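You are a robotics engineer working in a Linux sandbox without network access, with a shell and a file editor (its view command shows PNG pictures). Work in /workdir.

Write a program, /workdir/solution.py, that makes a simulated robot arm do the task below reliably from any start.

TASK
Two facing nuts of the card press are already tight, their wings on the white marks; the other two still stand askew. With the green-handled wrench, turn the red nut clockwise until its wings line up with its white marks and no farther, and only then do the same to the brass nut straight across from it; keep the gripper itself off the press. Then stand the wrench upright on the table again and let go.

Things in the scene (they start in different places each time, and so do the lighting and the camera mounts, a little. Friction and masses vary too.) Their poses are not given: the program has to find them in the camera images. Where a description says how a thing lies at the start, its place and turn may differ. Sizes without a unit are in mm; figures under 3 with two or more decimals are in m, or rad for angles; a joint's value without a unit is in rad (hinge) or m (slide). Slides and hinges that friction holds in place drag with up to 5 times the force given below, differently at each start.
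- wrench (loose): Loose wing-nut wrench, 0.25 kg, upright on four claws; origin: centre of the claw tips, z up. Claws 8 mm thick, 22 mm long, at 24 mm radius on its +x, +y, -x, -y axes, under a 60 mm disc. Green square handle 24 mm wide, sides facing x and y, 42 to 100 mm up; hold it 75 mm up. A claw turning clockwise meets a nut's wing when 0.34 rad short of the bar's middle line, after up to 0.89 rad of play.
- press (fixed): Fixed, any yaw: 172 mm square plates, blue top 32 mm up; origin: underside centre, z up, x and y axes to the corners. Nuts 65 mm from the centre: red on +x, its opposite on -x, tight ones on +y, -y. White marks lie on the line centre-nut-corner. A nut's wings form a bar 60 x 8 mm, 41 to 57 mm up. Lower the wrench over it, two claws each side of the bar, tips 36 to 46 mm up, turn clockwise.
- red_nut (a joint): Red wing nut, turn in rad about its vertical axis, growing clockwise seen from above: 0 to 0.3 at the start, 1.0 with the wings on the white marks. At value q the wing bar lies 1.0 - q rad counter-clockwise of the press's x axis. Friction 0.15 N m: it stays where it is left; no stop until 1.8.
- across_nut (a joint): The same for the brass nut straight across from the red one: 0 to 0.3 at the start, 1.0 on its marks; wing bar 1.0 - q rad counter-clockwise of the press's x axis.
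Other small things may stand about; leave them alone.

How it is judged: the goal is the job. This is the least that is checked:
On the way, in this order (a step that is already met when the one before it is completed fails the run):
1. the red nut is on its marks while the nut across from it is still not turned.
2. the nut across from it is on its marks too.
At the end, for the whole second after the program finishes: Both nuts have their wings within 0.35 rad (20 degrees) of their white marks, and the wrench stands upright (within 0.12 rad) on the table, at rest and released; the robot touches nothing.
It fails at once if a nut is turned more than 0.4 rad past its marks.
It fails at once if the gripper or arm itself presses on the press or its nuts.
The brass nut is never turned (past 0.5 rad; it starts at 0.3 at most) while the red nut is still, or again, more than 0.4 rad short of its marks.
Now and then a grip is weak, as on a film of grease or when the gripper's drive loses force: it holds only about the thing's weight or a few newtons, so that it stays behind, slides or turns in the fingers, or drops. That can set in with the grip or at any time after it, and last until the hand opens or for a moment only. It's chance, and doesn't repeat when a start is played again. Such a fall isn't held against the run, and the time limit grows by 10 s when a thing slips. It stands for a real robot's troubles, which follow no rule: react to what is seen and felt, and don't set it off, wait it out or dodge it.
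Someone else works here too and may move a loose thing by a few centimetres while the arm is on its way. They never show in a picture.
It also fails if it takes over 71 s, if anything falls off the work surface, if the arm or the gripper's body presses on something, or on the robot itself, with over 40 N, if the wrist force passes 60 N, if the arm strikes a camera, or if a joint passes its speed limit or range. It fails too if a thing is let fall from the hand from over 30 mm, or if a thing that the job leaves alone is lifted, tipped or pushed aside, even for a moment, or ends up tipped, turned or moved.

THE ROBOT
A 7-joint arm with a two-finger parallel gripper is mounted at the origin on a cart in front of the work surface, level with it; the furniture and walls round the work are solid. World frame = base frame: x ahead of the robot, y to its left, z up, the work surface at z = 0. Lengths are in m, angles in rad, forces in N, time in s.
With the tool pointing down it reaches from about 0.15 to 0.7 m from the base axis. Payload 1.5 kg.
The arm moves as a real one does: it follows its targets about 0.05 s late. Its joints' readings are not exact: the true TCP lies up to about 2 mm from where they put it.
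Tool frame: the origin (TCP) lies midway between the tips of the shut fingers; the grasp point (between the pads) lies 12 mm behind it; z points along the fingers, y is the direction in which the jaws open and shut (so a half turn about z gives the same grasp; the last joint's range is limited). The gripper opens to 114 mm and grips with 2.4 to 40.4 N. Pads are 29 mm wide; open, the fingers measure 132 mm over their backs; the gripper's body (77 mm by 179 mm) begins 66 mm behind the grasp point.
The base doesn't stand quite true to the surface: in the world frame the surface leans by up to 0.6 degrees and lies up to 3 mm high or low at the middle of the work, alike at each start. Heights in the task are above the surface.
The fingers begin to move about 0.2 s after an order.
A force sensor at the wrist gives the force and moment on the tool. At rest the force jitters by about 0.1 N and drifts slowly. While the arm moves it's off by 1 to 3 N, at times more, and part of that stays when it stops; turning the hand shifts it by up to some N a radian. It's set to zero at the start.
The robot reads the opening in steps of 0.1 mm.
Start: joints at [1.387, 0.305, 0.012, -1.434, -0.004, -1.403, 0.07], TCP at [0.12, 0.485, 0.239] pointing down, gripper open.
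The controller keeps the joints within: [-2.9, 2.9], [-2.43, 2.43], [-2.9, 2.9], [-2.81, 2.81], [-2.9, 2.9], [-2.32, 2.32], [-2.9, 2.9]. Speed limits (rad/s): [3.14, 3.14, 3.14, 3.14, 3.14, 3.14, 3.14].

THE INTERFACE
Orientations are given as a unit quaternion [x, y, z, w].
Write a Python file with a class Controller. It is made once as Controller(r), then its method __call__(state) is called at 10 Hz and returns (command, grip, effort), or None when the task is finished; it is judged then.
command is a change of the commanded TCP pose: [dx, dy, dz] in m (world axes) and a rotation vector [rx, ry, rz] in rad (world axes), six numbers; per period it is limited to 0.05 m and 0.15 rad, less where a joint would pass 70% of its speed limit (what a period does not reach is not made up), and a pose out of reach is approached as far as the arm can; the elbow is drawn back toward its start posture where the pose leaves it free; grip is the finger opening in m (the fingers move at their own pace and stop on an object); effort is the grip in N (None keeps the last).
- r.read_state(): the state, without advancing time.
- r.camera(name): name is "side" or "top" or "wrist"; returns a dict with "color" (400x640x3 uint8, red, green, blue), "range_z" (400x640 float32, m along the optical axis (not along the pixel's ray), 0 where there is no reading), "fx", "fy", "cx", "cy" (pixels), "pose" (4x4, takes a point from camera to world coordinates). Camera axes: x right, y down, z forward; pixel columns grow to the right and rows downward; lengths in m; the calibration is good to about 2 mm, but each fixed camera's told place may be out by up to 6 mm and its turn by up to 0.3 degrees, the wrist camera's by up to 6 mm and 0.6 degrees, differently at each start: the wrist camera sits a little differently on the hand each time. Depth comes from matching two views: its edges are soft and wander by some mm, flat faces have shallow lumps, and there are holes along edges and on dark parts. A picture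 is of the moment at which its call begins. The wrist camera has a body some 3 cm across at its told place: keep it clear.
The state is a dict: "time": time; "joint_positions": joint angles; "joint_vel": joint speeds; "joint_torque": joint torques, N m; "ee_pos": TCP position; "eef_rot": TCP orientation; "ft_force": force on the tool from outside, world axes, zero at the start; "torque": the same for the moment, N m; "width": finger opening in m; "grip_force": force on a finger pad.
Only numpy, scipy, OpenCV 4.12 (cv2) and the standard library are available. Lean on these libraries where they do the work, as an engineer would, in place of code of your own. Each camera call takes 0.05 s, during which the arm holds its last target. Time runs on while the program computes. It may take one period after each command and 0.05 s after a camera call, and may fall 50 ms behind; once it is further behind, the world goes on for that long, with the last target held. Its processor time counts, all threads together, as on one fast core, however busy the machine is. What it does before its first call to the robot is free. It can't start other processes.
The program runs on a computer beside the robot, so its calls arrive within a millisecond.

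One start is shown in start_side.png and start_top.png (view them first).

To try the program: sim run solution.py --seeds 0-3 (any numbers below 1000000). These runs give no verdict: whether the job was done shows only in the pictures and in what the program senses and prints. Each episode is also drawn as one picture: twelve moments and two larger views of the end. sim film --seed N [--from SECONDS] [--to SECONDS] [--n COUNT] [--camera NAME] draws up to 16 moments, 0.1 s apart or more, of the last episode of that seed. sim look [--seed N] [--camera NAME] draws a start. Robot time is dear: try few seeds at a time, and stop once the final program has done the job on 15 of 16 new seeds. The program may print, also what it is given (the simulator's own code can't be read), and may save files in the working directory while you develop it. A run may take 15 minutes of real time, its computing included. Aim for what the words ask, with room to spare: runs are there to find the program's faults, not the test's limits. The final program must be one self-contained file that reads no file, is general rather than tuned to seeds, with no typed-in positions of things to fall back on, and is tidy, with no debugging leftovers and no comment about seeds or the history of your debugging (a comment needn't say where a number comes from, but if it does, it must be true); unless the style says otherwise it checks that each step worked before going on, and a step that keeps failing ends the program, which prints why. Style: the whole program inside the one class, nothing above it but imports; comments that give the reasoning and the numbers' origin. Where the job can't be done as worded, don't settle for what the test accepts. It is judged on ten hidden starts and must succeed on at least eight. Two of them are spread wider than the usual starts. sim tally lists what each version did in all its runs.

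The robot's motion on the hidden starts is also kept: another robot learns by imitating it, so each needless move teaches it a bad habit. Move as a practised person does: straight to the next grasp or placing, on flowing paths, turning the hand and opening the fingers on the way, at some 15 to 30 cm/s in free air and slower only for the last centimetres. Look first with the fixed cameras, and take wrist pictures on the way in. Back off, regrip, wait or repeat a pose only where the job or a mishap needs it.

View /workdir/start_side.png

View /workdir/start_top.png

```bash
cd /workdir; ls -la; sim --help; sim run --help; sim film --help; sim look --help; python -V; nproc
```

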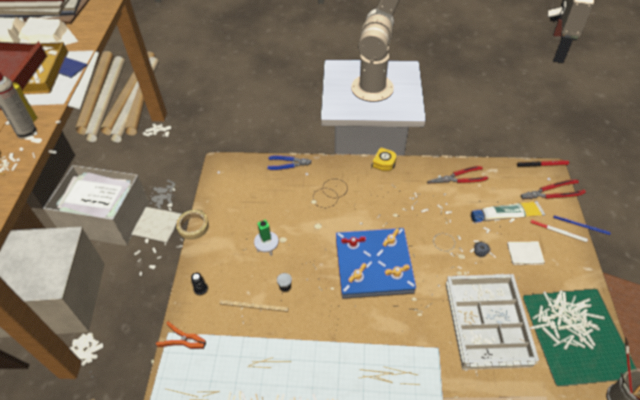

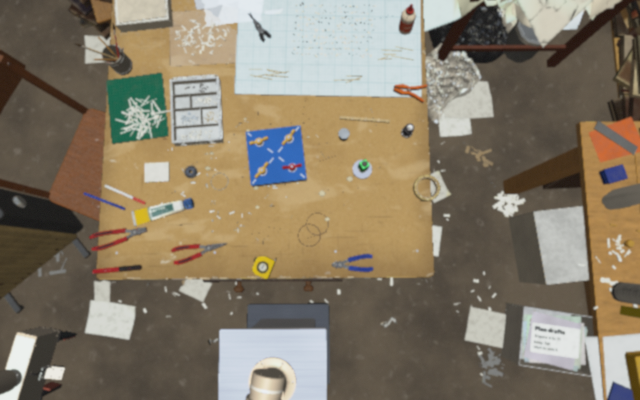

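```text
total 672
drwxr-xr-x  3 agent agent   4096 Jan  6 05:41 .
drwxr-xr-x 23 root  root    4096 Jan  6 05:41 ..
drwxr-xr-x  2 agent agent   4096 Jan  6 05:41 pics
-rw-r--r--  1 agent agent 355139 Jan  1  1970 start_side.png
-rw-r--r--  1 agent agent 318820 Jan  1  1970 start_top.png
usage: sim [-h] {run,look,film,tally} ...

positional arguments:
  {run,look,film,tally}

options:
  -h, --help            show this help message and exit
usage: sim run [-h] [--seeds SEEDS] [--film] program

positional arguments:
  program

options:
  -h, --help     show this help message and exit
  --seeds SEEDS
  --film
usage: sim film [-h] [--seed SEED] [--from START] [--to STOP] [--n N]
                [--camera CAMERA]

options:
  -h, --help       show this help message and exit
  --seed SEED
  --from START
  --to STOP
  --n N
  --camera CAMERA
usage: sim look [-h] [--seed SEED] [--camera CAMERA]

options:
  -h, --help       show this help message and exit
  --seed SEED
  --camera CAMERA
Python 3.13.15
4
```

```bash
cd /workdir; mkdir -p data; cat > cap.py <<'E'
import numpy as np, pickle, os, time
class Controller:
    def __init__(s,r):
        s.r=r
    def __call__(s,st):
        d={n:s.r.camera(n) for n in ("side","top","wrist")}
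        d['st']=st
        k=len(os.listdir('/workdir/data'))
        pickle.dump(d,open('/workdir/data/start_%d_%d.pkl'%(k,os.getpid()),'wb'))
        print(k,st)
        for n in ("side","top","wrist"): print(n,{k:v for k,v in d[n].items() if k not in('color','range_z')})
        return None
E
sim run cap.py --seeds 0-0; ls data pics; sim tally
```

```text
seed 0: ran (1.45 s)
  peaks (forces smoothed over 0.04 s; joint_speed as a share of its limit): {'wrist_N': 0.27, 'joint_speed': 0.01}
  printed:
    0 {'time': 0.0, 'joint_positions': array([ 1.38613627e+00,  3.04893611e-01,  1.45320728e-02, -1.43875714e+00,
           -1.37063763e-04, -1.39997657e+00,  6.84148220e-02]), 'joint_vel': array([-0.00776668, -0.00135656, -0.00058871, -0.0002978 ,  0.01196399,
            0.00083248, -0.00342953]), 'joint_torque': array([ 5.92673320e-02, -1.99926636e+01, -5.80729726e-01,  8.29274476e+00,
           -4.68239959e-01, -1.28943110e-02,  2.55535641e-02]), 'ee_pos': array([0.11758494, 0.48505219, 0.23652179]), 'eef_rot': array([ 0.78641728,  0.61769118, -0.0021601 , -0.0008976 ]), 'ft_force': array([0., 0., 0.]), 'torque': array([-0.00402182, -0.00260146, -0.00604945]), 'grip_force': 0.0, 'width': 0.11424}
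    side {'fx': 519.5851929037739, 'fy': 519.5851929037739, 'cx': 323.22965423597617, 'cy': 203.08423508617142, 'pose': array([[-0.07487339,  0.77823207, -0.62349725,  1.34070994],
           [ 0.99716062,  0.05338859, -0.05310702, -0.07410313],
           [-0.00804195, -0.62570321, -0.78001976,  1.07864112],
           [ 0.        ,  0.        ,  0.        ,  1.        ]])}
    top {'fx': 449.03962438568556, 'fy': 449.03962438568556, 'cx': 320.08277117506395, 'cy': 203.04058376095213, 'pose': array([[ 2.62785479e-03, -9.89737130e-01,  1.42875849e-01,
             3.58210077e-01],
           [-9.99995766e-01, -2.77952452e-03, -8.61971832e-04,
            -1.13142171e-01],
           [ 1.25025245e-03, -1.42872979e-01, -9.89740243e-01,
             1.35426072e+00],
           [ 0.00000000e+00,  0.00000000e+00,  0.00000000e+00,
             1.00000000e+00]])}
    wrist {'fx': 313.7076366364104, 'fy': 313.7076366364104, 'cx': 314.54691967605027, 'cy': 198.88451487949058, 'pose': array([[ 0.97143146, -0.22842133, -0.06437876,  0.12311298],
           [-0.23728767, -0.9393749 , -0.24752649,  0.55731963],
           [-0.00393546,  0.2557313 , -0.96673989,  0.40112749],
           [ 0.        ,  0.        ,  0.        ,  1.        ]])}
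1 run
data:
start_0_876.pkl

pics:
version 1, cap.py: 1 runs, on seeds 0; peak wrist force 0 N, highest fall 0 mm, largest shift of a thing to be left alone 0 mm
The program as it stands hasn't run.
```

```bash
cd /workdir; sim run cap.py --seeds 1-7 | grep -E "^seed"; ls data; sim look --seed 1 --camera wrist; ls pics
cat > v.py <<'E'
import pickle,glob,cv2,numpy as np
fs=sorted(glob.glob('data/start_*'),key=lambda f:int(f.split('_')[1]))
rows=[]
for f in fs:
    d=pickle.load(open(f,'rb'))
    rows.append(np.hstack([d[n]['color'][:,:,::-1] for n in('side','top','wrist')]))
cv2.imwrite('a.png',np.vstack(rows[:4]));cv2.imwrite('b.png',np.vstack(rows[4:]))
E
python v.py
```

View /workdir/a.png

View /workdir/b.png

```text
seed 1: ran (1.45 s)
seed 2: ran (1.45 s)
seed 3: ran (1.45 s)
seed 4: ran (1.45 s)
seed 5: ran (1.45 s)
seed 6: ran (1.45 s)
seed 7: ran (1.45 s)
start_0_876.pkl
start_1_911.pkl
start_2_915.pkl
start_3_913.pkl
start_4_912.pkl
start_5_943.pkl
start_6_949.pkl
start_7_946.pkl
picture: /workdir/pics/look_1.png
look_1.png
```

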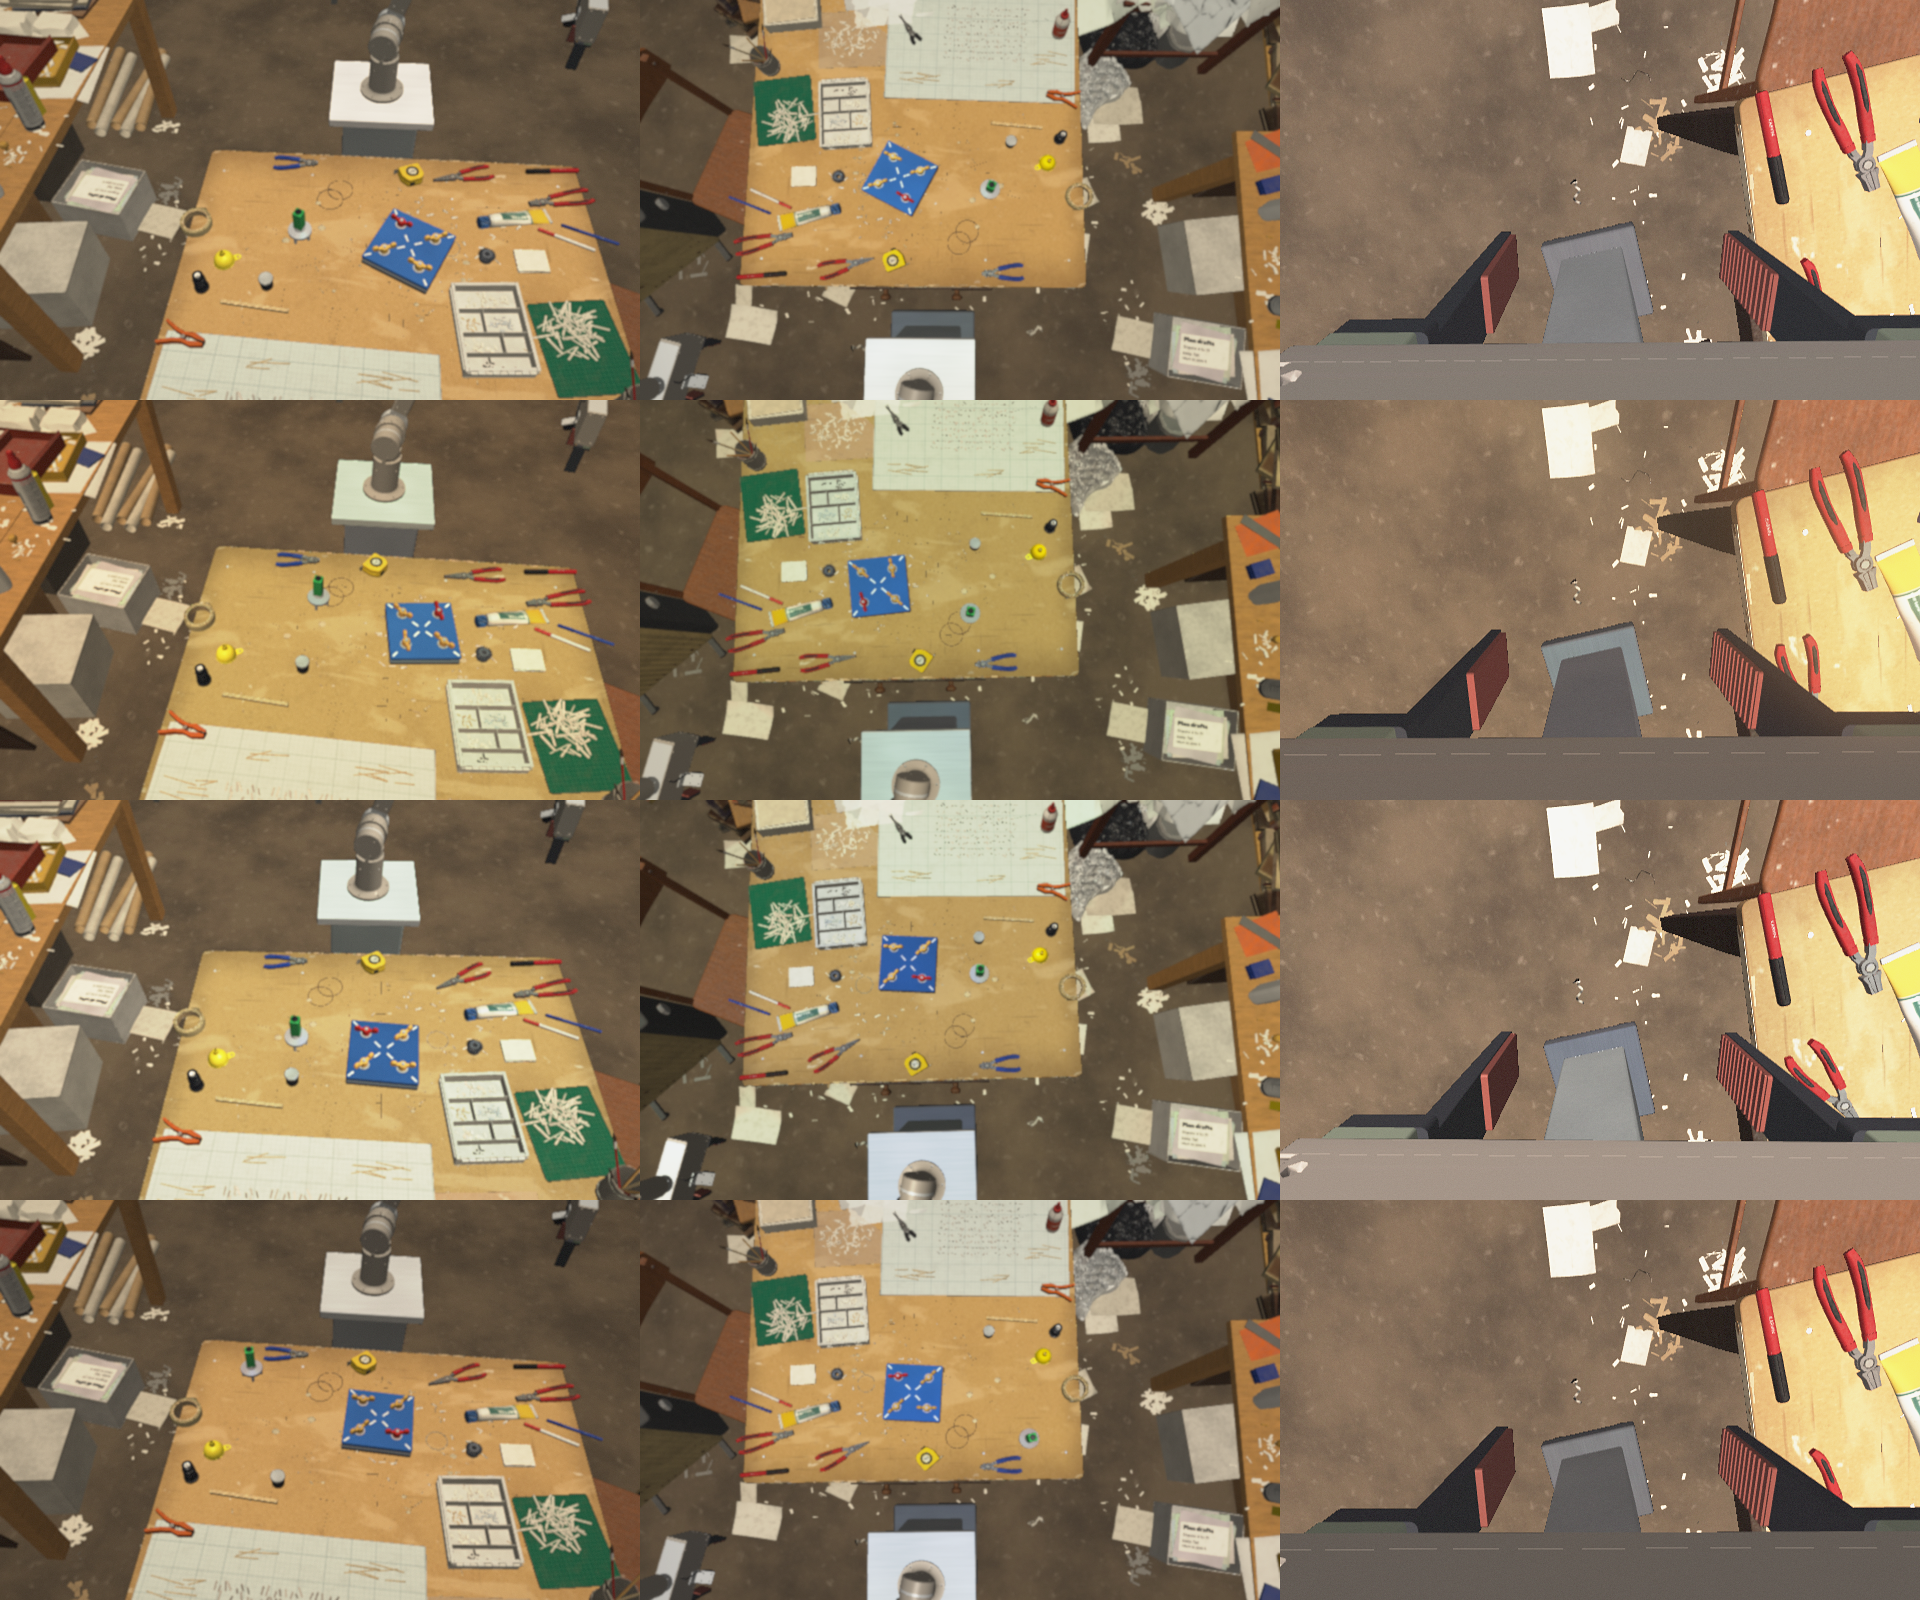

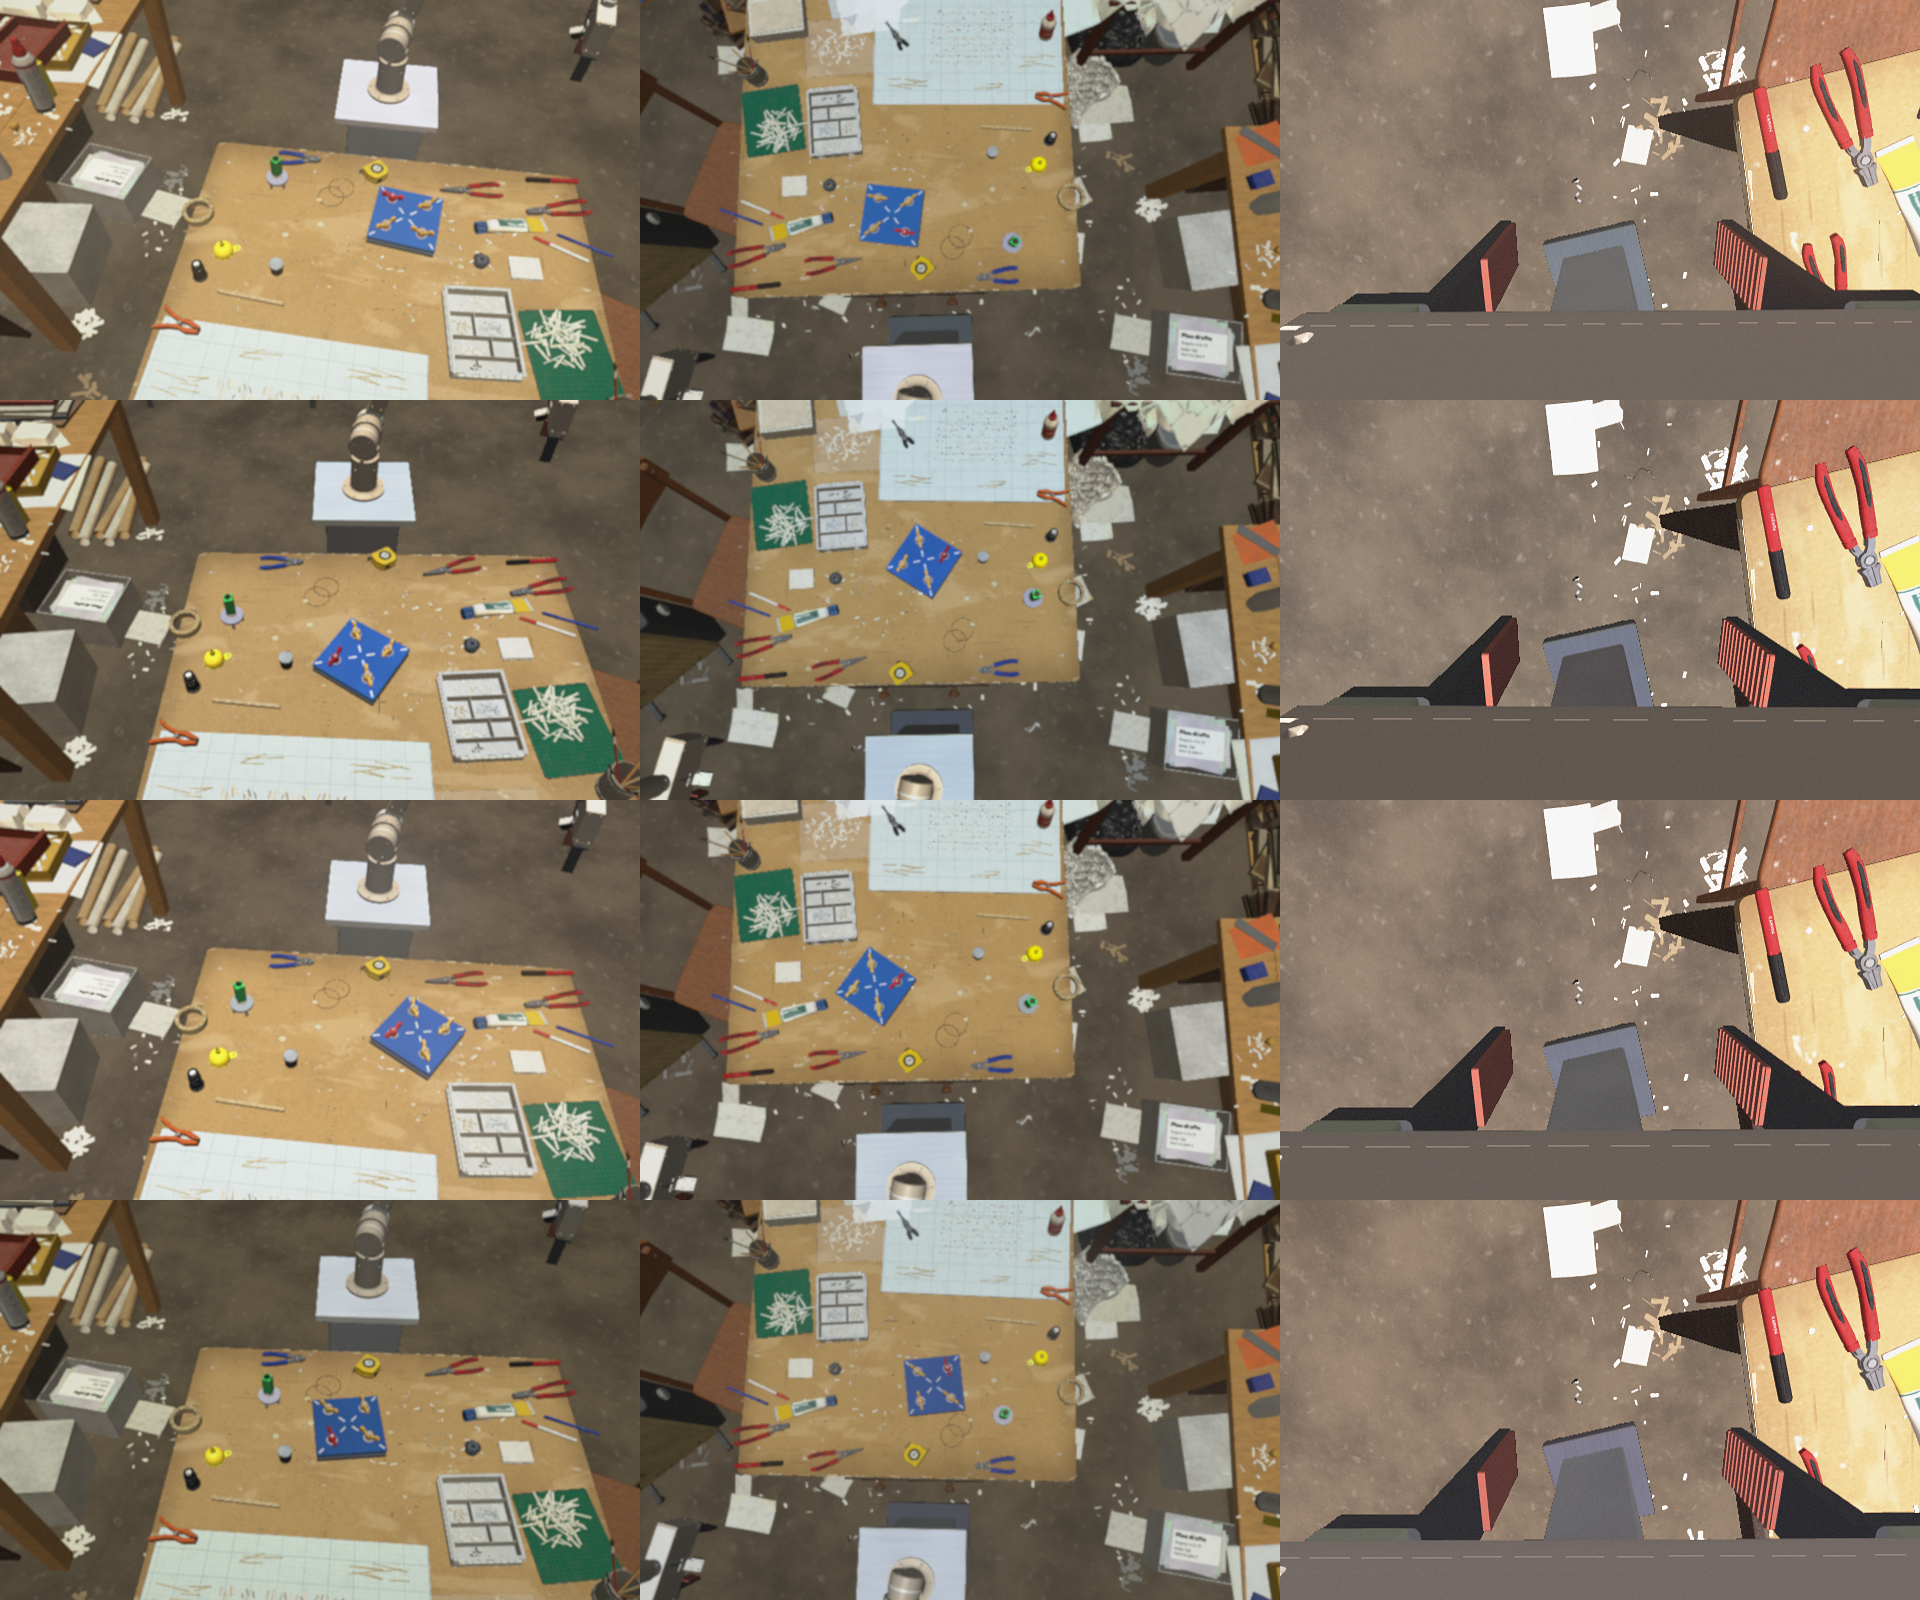

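```bash
cd /workdir; cat > u.py <<'E'
import pickle,glob,cv2,numpy as np
from scipy.spatial.transform import Rotation as R
np.set_printoptions(precision=4,suppress=True,linewidth=160)
fs=sorted(glob.glob('data/start_*'),key=lambda f:int(f.split('_')[1]))
def cloud(c,T=None):
    T=c['pose'] if T is None else T
    z=c['range_z'];v,u=np.mgrid[:400,:640]
    P=np.dstack([(u-c['cx'])/c['fx']*z,(v-c['cy'])/c['fy']*z,z])
    return P@T[:3,:3].T+T[:3,3]
def tool(st):
    T=np.eye(4);T[:3,:3]=R.from_quat(st['eef_rot']).as_matrix();T[:3,3]=st['ee_pos'];return T
def cm(a,lo,hi): return cv2.applyColorMap((np.clip((a-lo)/(hi-lo),0,1)*255).astype('u1'),cv2.COLORMAP_TURBO)
E
cat > v.py <<'E'
from u import *
for f in fs:
    d=pickle.load(open(f,'rb'))
    T=np.linalg.inv(tool(d['st']))@d['wrist']['pose']
    print(T[:3,3],R.from_matrix(T[:3,:3]).as_euler('xyz',degrees=True),[d['wrist'][k] for k in('fx','cx','cy')])
    for n in('side','top'):
        P=cloud(d[n]);m=(d[n]['range_z']>0)&(abs(P[...,2])<.012)&(P[...,0]>.25)&(P[...,0]<.65)&(abs(P[...,1])<.35)
        p=P[m];A=np.c_[p[:,0]-.45,p[:,1],np.ones(len(p))];k=np.linalg.lstsq(A,p[:,2])[0];print('  ',n,k,np.std(A@k-p[:,2]))
d=pickle.load(open(fs[0],'rb'))
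o=[]
for n,(x,y) in(('side',(260,180)),('top',(190,110))):
    P=cloud(d[n]);h=cm(P[...,2],-.01,.11);h[d[n]['range_z']==0]=0
    o.append(np.hstack([cv2.resize(a[y:y+130,x:x+220],None,fx=4,fy=4,interpolation=0) for a in(d[n]['color'][:,:,::-1],h)]))
c=d['wrist'];T=np.linalg.inv(tool(d['st']))@c['pose'];P=cloud(c,T);h=cm(P[...,2],-.1,.02);h[c['range_z']==0]=0
o.append(np.hstack([cv2.resize(a[180:400,100:540],None,fx=2,fy=2,interpolation=0) for a in(c['color'][:,:,::-1],h)]))
cv2.imwrite('a.png',np.vstack(o))
E
python v.py
```

View /workdir/a.png

```text
[ 0.0711 -0.0124 -0.1647] [-14.6858   0.0082  90.0221] [313.7076366364104, 314.54691967605027, 198.88451487949058]
   side [ 0.0028  0.0053 -0.0044] 0.0037624242588423424
   top [ 0.0041  0.0028 -0.0011] 0.003830121568189817
[ 0.0711 -0.0124 -0.1647] [-14.6859   0.0082  90.0223] [313.7076366364104, 314.54691967605027, 198.88451487949058]
   side [0.005  0.0032 0.0071] 0.002968732144192965
   top [ 0.0024  0.0055 -0.0025] 0.00397262989502989
[ 0.0711 -0.0124 -0.1647] [-14.6862   0.0081  90.0226] [313.7076366364104, 314.54691967605027, 198.88451487949058]
   side [ 0.0052  0.0069 -0.0048] 0.003701676266320327
   top [0.0037 0.0035 0.0006] 0.003849733098426517
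[ 0.0711 -0.0124 -0.1647] [-14.686    0.0084  90.0221] [313.7076366364104, 314.54691967605027, 198.88451487949058]
   side [ 0.0094 -0.0014  0.0008] 0.0035947980133600376
   top [ 0.0039 -0.0017  0.0027] 0.0036363256404290055
[ 0.0711 -0.0124 -0.1647] [-14.6861   0.0083  90.0226] [313.7076366364104, 314.54691967605027, 198.88451487949058]
   side [ 0.0056  0.0048 -0.    ] 0.003702367877877138
   top [ 0.0044  0.0032 -0.0067] 0.00401754116393452
[ 0.0711 -0.0124 -0.1647] [-14.6857   0.0083  90.0227] [313.7076366364104, 314.54691967605027, 198.88451487949058]
   side [ 0.0063  0.003  -0.0025] 0.003504133492688565
   top [ 0.0032  0.0025 -0.0042] 0.003978695406868337
[ 0.0711 -0.0124 -0.1647] [-14.6855   0.0082  90.0222] [313.7076366364104, 314.54691967605027, 198.88451487949058]
   side [ 0.0008  0.0036 -0.0063] 0.00381637949485747
   top [ 0.0056  0.0019 -0.0058] 0.003817388103070161
[ 0.0711 -0.0124 -0.1647] [-14.6863   0.008   90.0222] [313.7076366364104, 314.54691967605027, 198.88451487949058]
   side [ 0.0075  0.0016 -0.0063] 0.004040071351769835
   top [ 0.0088 -0.002   0.003 ] 0.0036575977759940215
```

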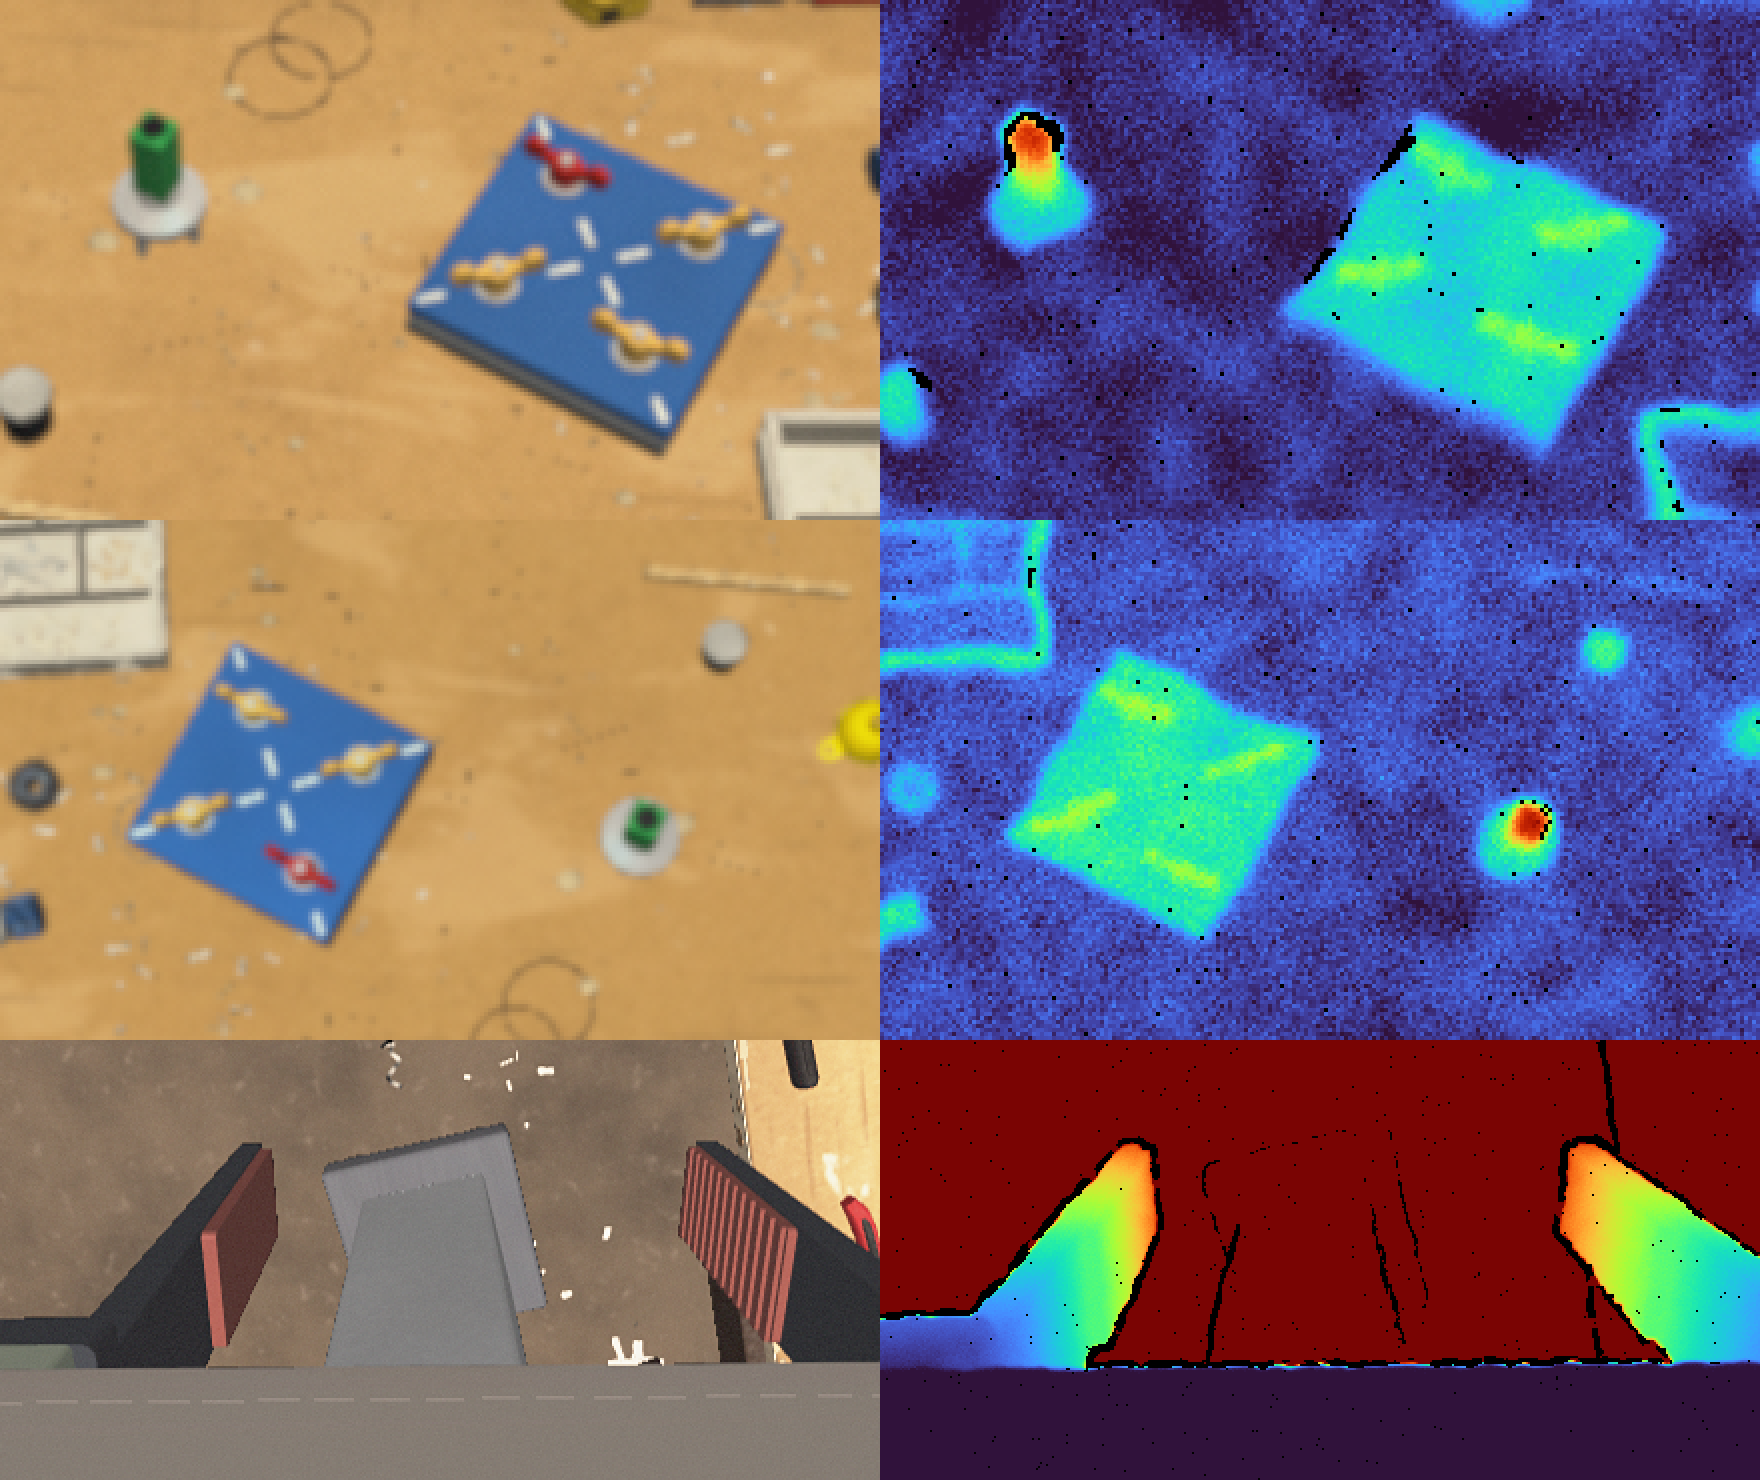

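```bash
cd /workdir; cat > v.py <<'E'
from u import *
o=[]
for f in fs:
    d=pickle.load(open(f,'rb'))
    c=d['wrist'];T=np.linalg.inv(tool(d['st']))@c['pose'];P=cloud(c,T)
    rgb=c['color'].astype(float)
    red=(rgb[...,0]>1.35*rgb[...,1])&(rgb[...,0]>1.3*rgb[...,2])
    near=(c['range_z']>0)&(P[...,2]>-.07)&(P[...,2]<.015)&(abs(P[...,0])<.03)
    im=np.zeros((400,900,3),'u1')
    out=[d['st']['width']]
    for s in(-1,1):
        m=near&(P[...,1]*s>.04)&(P[...,1]*s<.08)
        p=P[m];col=c['color'][m][:,::-1]
        im[((p[:,2]+.07)*4500).astype(int),((p[:,0]+.03)*4500).astype(int)+(0 if s<0 else 270)]=col
        im[((p[:,0]+.03)*4500).astype(int),((p[:,1]-s*.06+.02)*4500).astype(int)+(540 if s<0 else 720)]=col
        p=P[m&red]
        out+=[*np.percentile(p[:,0],[1,99]),np.median(p[:,1]),*np.percentile(p[:,2],[1,99])]
    print(np.array(out)*1000)
    o.append(im)
cv2.imwrite('a.png',np.hstack([np.vstack(o[:4]),np.vstack(o[4:])]))
E
python v.py
```

View /workdir/a.png

```text
[114.24   -20.9921   9.7718 -55.8214 -51.941   -1.0105 -21.6707   9.991   59.1483 -50.6548   0.1932]
[114.24   -19.3918  11.0238 -61.4886 -51.4234  -1.5669 -20.6055  11.2349  52.7823 -50.9689   0.009 ]
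[114.24   -22.1044   9.3639 -56.6799 -49.3569   1.3129 -21.4548   8.7039  57.655  -49.7586   1.5353]
[114.24   -18.8811  13.5083 -57.2462 -53.0305  -0.3041 -20.1909  13.5667  57.0982 -52.4193  -1.6912]
[114.24   -14.8449  14.3046 -57.3184 -46.0709   5.6387 -14.442   14.878   56.976  -45.7377   4.9098]
[114.24   -13.1166  17.9073 -55.9876 -48.1627   5.4859 -12.78    17.2333  58.2    -48.2899   2.0531]
[114.24   -18.6768  12.6215 -59.2615 -51.4563  -0.0129 -18.9295  13.4551  55.3754 -51.5622  -0.2869]
[114.24   -20.9874  13.2333 -55.4445 -55.1506  -1.3257 -17.5208  13.4962  58.373  -54.7238  -4.7871]
```

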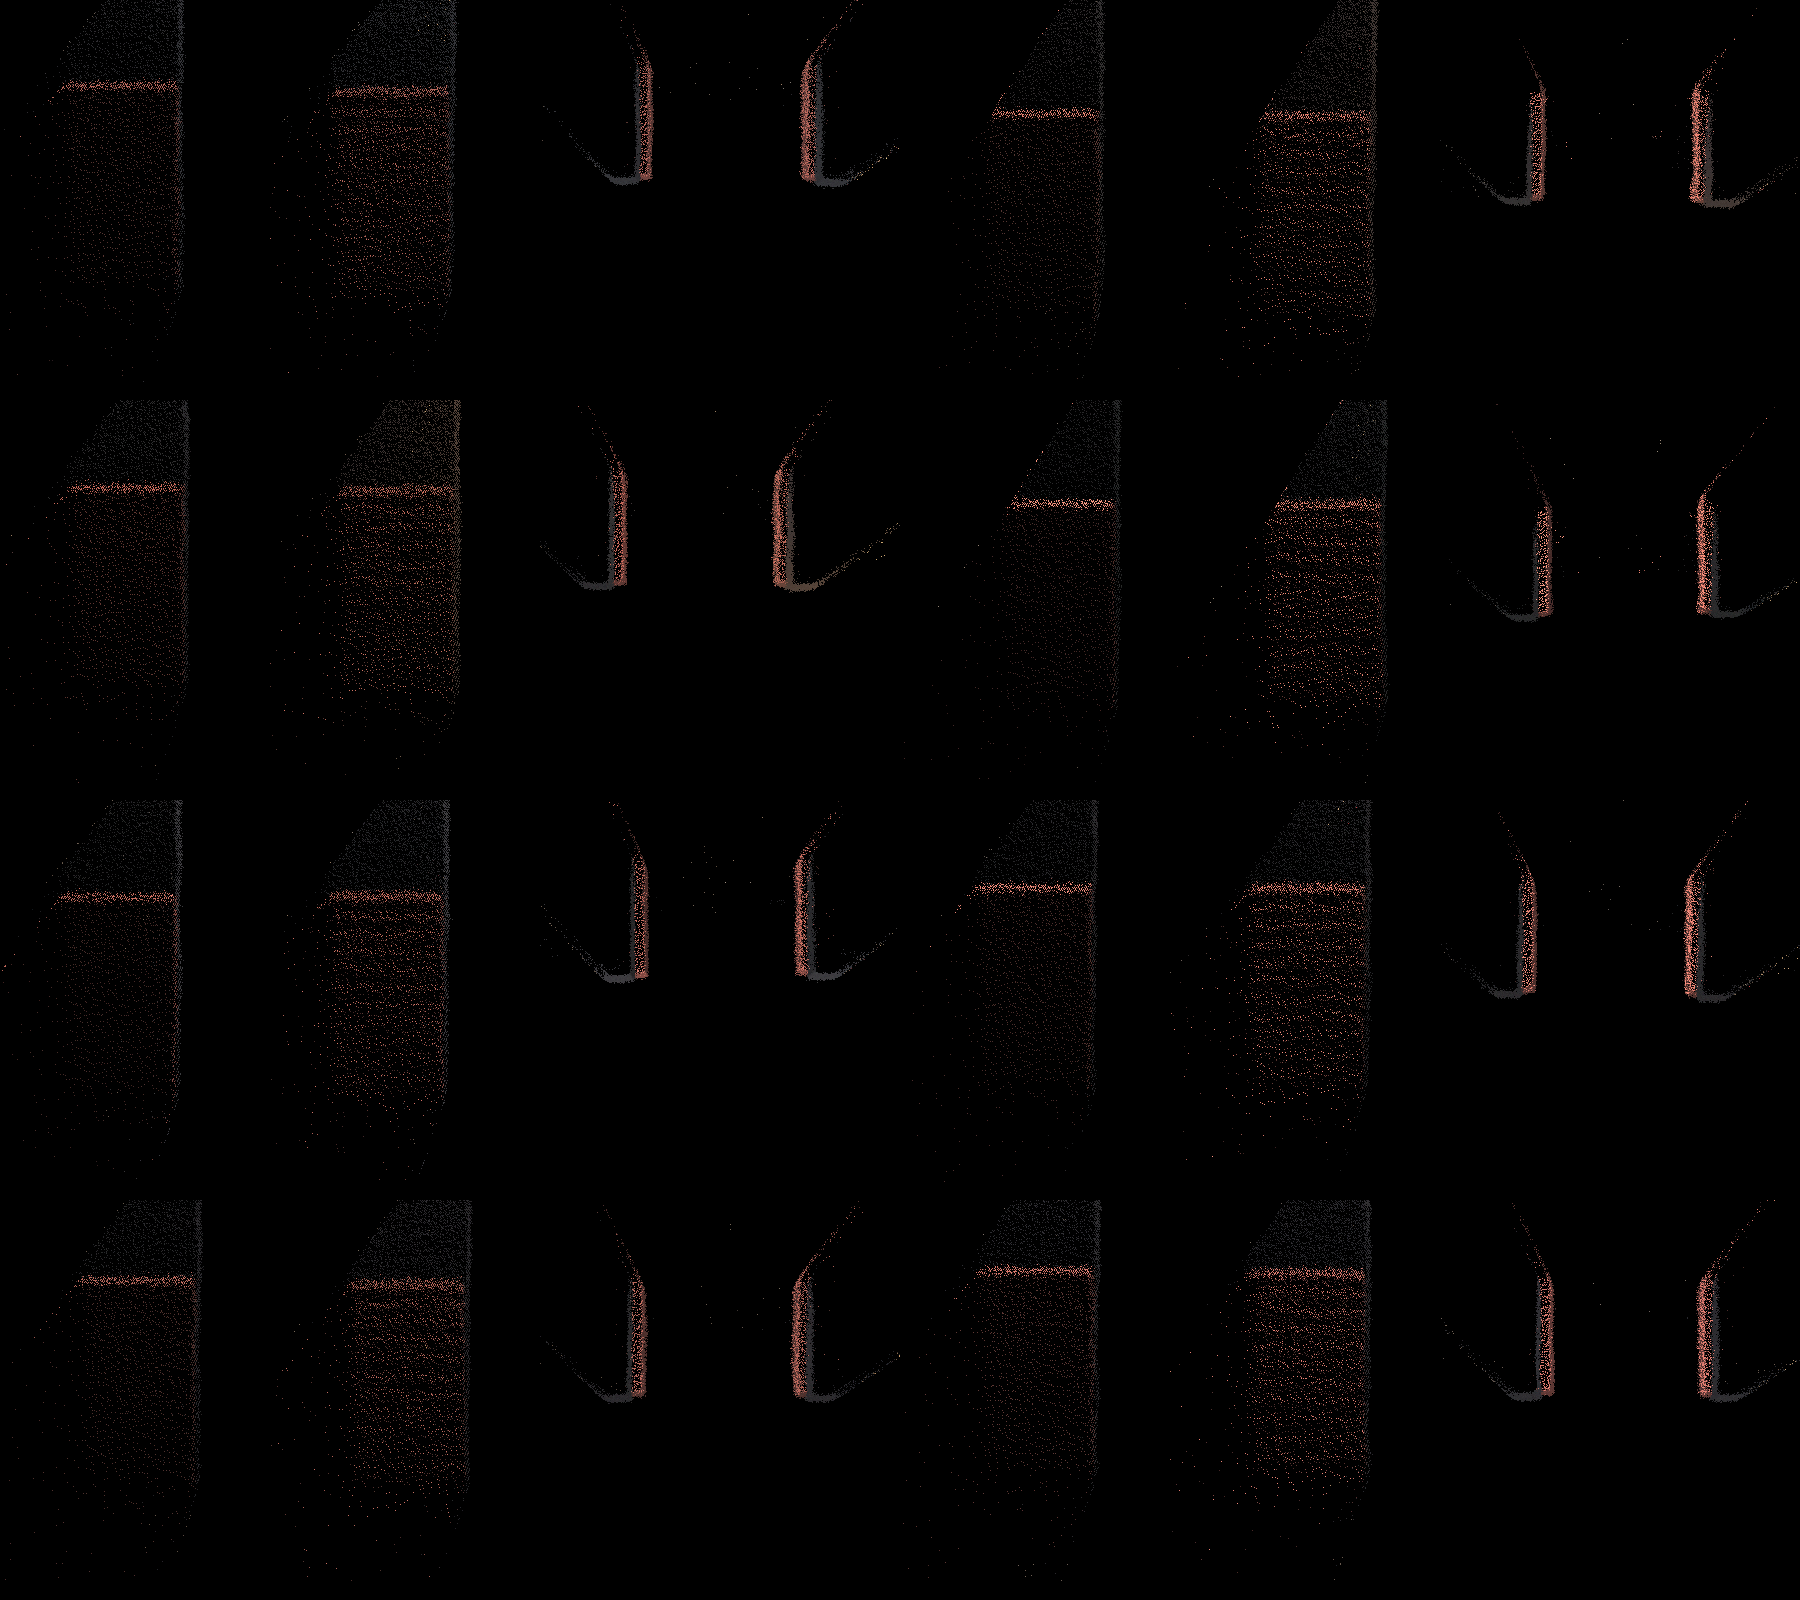

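```bash
cd /workdir; cat > v.py <<'E'
from u import *
for f in fs:
    d=pickle.load(open(f,'rb'))
    for n in('side','top'):
        c=d[n];P=cloud(c);hsv=cv2.cvtColor(c['color'],cv2.COLOR_RGB2HSV);H,S,V=[hsv[...,i] for i in range(3)]
        ok=(c['range_z']>0)&(P[...,0]>.1)&(P[...,0]<.8)&(abs(P[...,1])<.5)
        b=ok&(H>98)&(H<125)&(S>100)&(P[...,2]>.015)&(P[...,2]<.05)
        n_,l,s,_=cv2.connectedComponentsWithStats(b.astype('u1'));k=1+s[1:,4].argmax();m=l==k
        r=cv2.minAreaRect((P[m][:,:2]*1000).astype('f4'))
        g=ok&(H>45)&(H<85)&(S>80)&(P[...,2]>.04)&(P[...,2]<.12)
        print(n,np.round([*r[0],*r[1],r[2]],1),np.median(hsv[m],0),np.median(P[m][:,2]).round(4),g.sum(),np.median(P[g],0),np.median(hsv[g],0))
E
python v.py
cat > cap.py <<'E'
import numpy as np, pickle, os, cv2
from scipy.spatial.transform import Rotation as R
def cloud(c):
    T=c['pose'];z=c['range_z'];v,u=np.mgrid[:400,:640]
    P=np.dstack([(u-c['cx'])/c['fx']*z,(v-c['cy'])/c['fy']*z,z])
    return P@T[:3,:3].T+T[:3,3]
class Controller:
    def __init__(s,r):
        s.r=r;s.g=s.run();s.log=[];s.pics=[]
    def __call__(s,st):
        s.st=st
        return next(s.g,None)
    def pic(s,n):
        st=s.r.read_state();c=s.r.camera(n);c['st']=st;c['name']=n;s.pics.append(c);return c
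    def move(s,p,yaw,T,every=0,grip=.114):
        p0=s.p.copy();R0=s.R;R1=R.from_euler('z',yaw)*R.from_euler('x',np.pi);rv=(R1*R0.inv()).as_rotvec()
        n=int(T*10)
        for i in range(1,n+1):
            t=i/n;a=t*t*(3-2*t)
            if every and i%every==0:s.pic('wrist')
            pn=p0+(p-p0)*a;Rn=R.from_rotvec(rv*a)*R0
            cmd=np.r_[pn-s.p,(Rn*s.R.inv()).as_rotvec()];s.p=pn;s.R=Rn
            yield cmd,grip,40
            s.log.append((s.st,s.p.copy(),s.R.as_quat()))
    def run(s):
        s.p=s.st['ee_pos'].copy();s.R=R.from_quat(s.st['eef_rot'])
        s.pic('wrist');s.pic('side');c=s.pic('top');P=cloud(c);hsv=cv2.cvtColor(c['color'],cv2.COLOR_RGB2HSV);H,S,V=[hsv[...,i] for i in range(3)]
        ok=(c['range_z']>0)&(P[...,0]>.1)&(P[...,0]<.8)&(abs(P[...,1])<.5)
        b=np.median(P[ok&(H>98)&(H<125)&(S>100)&(P[...,2]>.015)&(P[...,2]<.05)],0)
        w=np.median(P[ok&(H>45)&(H<85)&(S>80)&(P[...,2]>.06)&(P[...,2]<.12)],0)
        print(b,w)
        yield from s.move(np.r_[w[:2],.17],0,3.5,5)
        yield from s.move(np.r_[w[:2],.125],0,.5,0,.07)
        yield from s.move(np.r_[w[:2],.125],0,.6,3,.07)
        yield from s.move(np.r_[b[:2],.14],0.5,1.5,5,.024)
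        yield from s.move(np.r_[b[:2],.14],0.5,.6,3,.024)
        pickle.dump((s.log,s.pics),open('/workdir/data/fly_%d.pkl'%os.getpid(),'wb'))
E
sed -i 's/yield from s.move(np.r_\[b\[:2\],.14\],0.5,1.5,5,.024)/yield from s.move(np.r_[b[:2],.14],0.5,1.5,5,.07)/' cap.py
sim run cap.py --seeds 0-1; ls data
```

```text
side [617.6  72.8 171.5 179.2  62.2] [107. 155. 163.] 0.0265 152 [ 0.5927 -0.1988  0.072 ] [ 65. 148.  90.]
top [627.8  68.6 173.3 168.5  62.4] [107. 170. 176.] 0.0321 59 [ 0.5892 -0.2018  0.082 ] [ 65. 119. 115.]
side [582.3 103.2 183.3 170.4   5.3] [105. 155. 163.] 0.0392 137 [ 0.5079 -0.1649  0.0846] [ 64. 152. 106.]
top [574.  112.2 171.1 170.7   5.5] [106. 173. 165.] 0.0296 49 [ 0.4844 -0.1559  0.0896] [ 64. 129. 120.]
side [664.4  33.9 166.2 177.4  87. ] [107. 161. 160.] 0.0271 142 [ 0.6354 -0.1831  0.0712] [ 65. 148.  93.]
top [663.2  30.9 170.1 171.8  85.7] [108. 177. 160.] 0.0341 44 [ 0.6189 -0.1902  0.091 ] [ 64.5 122.  118. ]
side [567.2  21.7 167.  179.   86.7] [107. 157. 150.] 0.0329 116 [ 0.4344 -0.3217  0.0813] [ 65. 148.  78.]
top [565.8  16.9 169.8 170.7  86.4] [108.  177.5 180. ] 0.0358 53 [ 0.4213 -0.3252  0.0927] [ 65. 116. 146.]
side [526.2  61.9 168.6 181.5  82.7] [109. 148. 185.] 0.0311 126 [ 0.4475 -0.291   0.0765] [ 53. 112.  91.]
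top [527.5  70.4 171.2 168.7  81.1] [108. 182. 166.] 0.024 65 [ 0.433  -0.2801  0.0818] [ 66. 133. 138.]
side [674.4 -17.6 174.6 181.6  56.2] [109. 176. 186.] 0.0314 135 [ 0.5605 -0.3479  0.0794] [ 65. 149.  77.]
top [678.6 -19.3 172.9 172.2  56.8] [109. 187. 175.] 0.0277 74 [ 0.5511 -0.3489  0.0803] [ 66. 133. 154.]
side [574.1 103.2 171.  176.4  54.9] [110. 137. 181.] 0.0247 137 [ 0.524  -0.3471  0.0736] [ 66. 151.  94.]
top [579.9  99.  172.2 169.3  54.6] [108. 179. 167.] 0.0255 63 [ 0.5175 -0.3511  0.0813] [ 67. 135. 159.]
side [583.2 -45.9 177.  168.8   7.1] [108. 168. 137.] 0.025 138 [ 0.5017 -0.2551  0.0722] [ 66. 155.  88.]
top [580.8 -53.3 170.7 166.2   7.4] [111. 137. 139.] 0.0357 47 [ 0.4893 -0.2615  0.0897] [ 63. 111. 145.]
seed 0: ran (8.85 s)
  peaks (forces smoothed over 0.04 s; joint_speed as a share of its limit): {'wrist_N': 7.36, 'joint_speed': 0.59}
  printed:
    [0.62232443 0.06688896 0.0309237 ] [ 0.59068246 -0.20218447  0.08829859]
seed 1: ran (8.85 s)
  peaks (forces smoothed over 0.04 s; joint_speed as a share of its limit): {'wrist_N': 5.58, 'joint_speed': 0.61}
  printed:
    [0.57056509 0.11143653 0.03012858] [ 0.48447982 -0.15847368  0.091995  ]
seed 0 drawn, picture: /workdir/pics/film_10_0.png
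seed 1 drawn, picture: /workdir/pics/film_10_1.png
2 run
fly_1075.pkl
fly_1076.pkl
start_0_876.pkl
start_1_911.pkl
start_2_915.pkl
start_3_913.pkl
start_4_912.pkl
start_5_943.pkl
start_6_949.pkl
start_7_946.pkl
```

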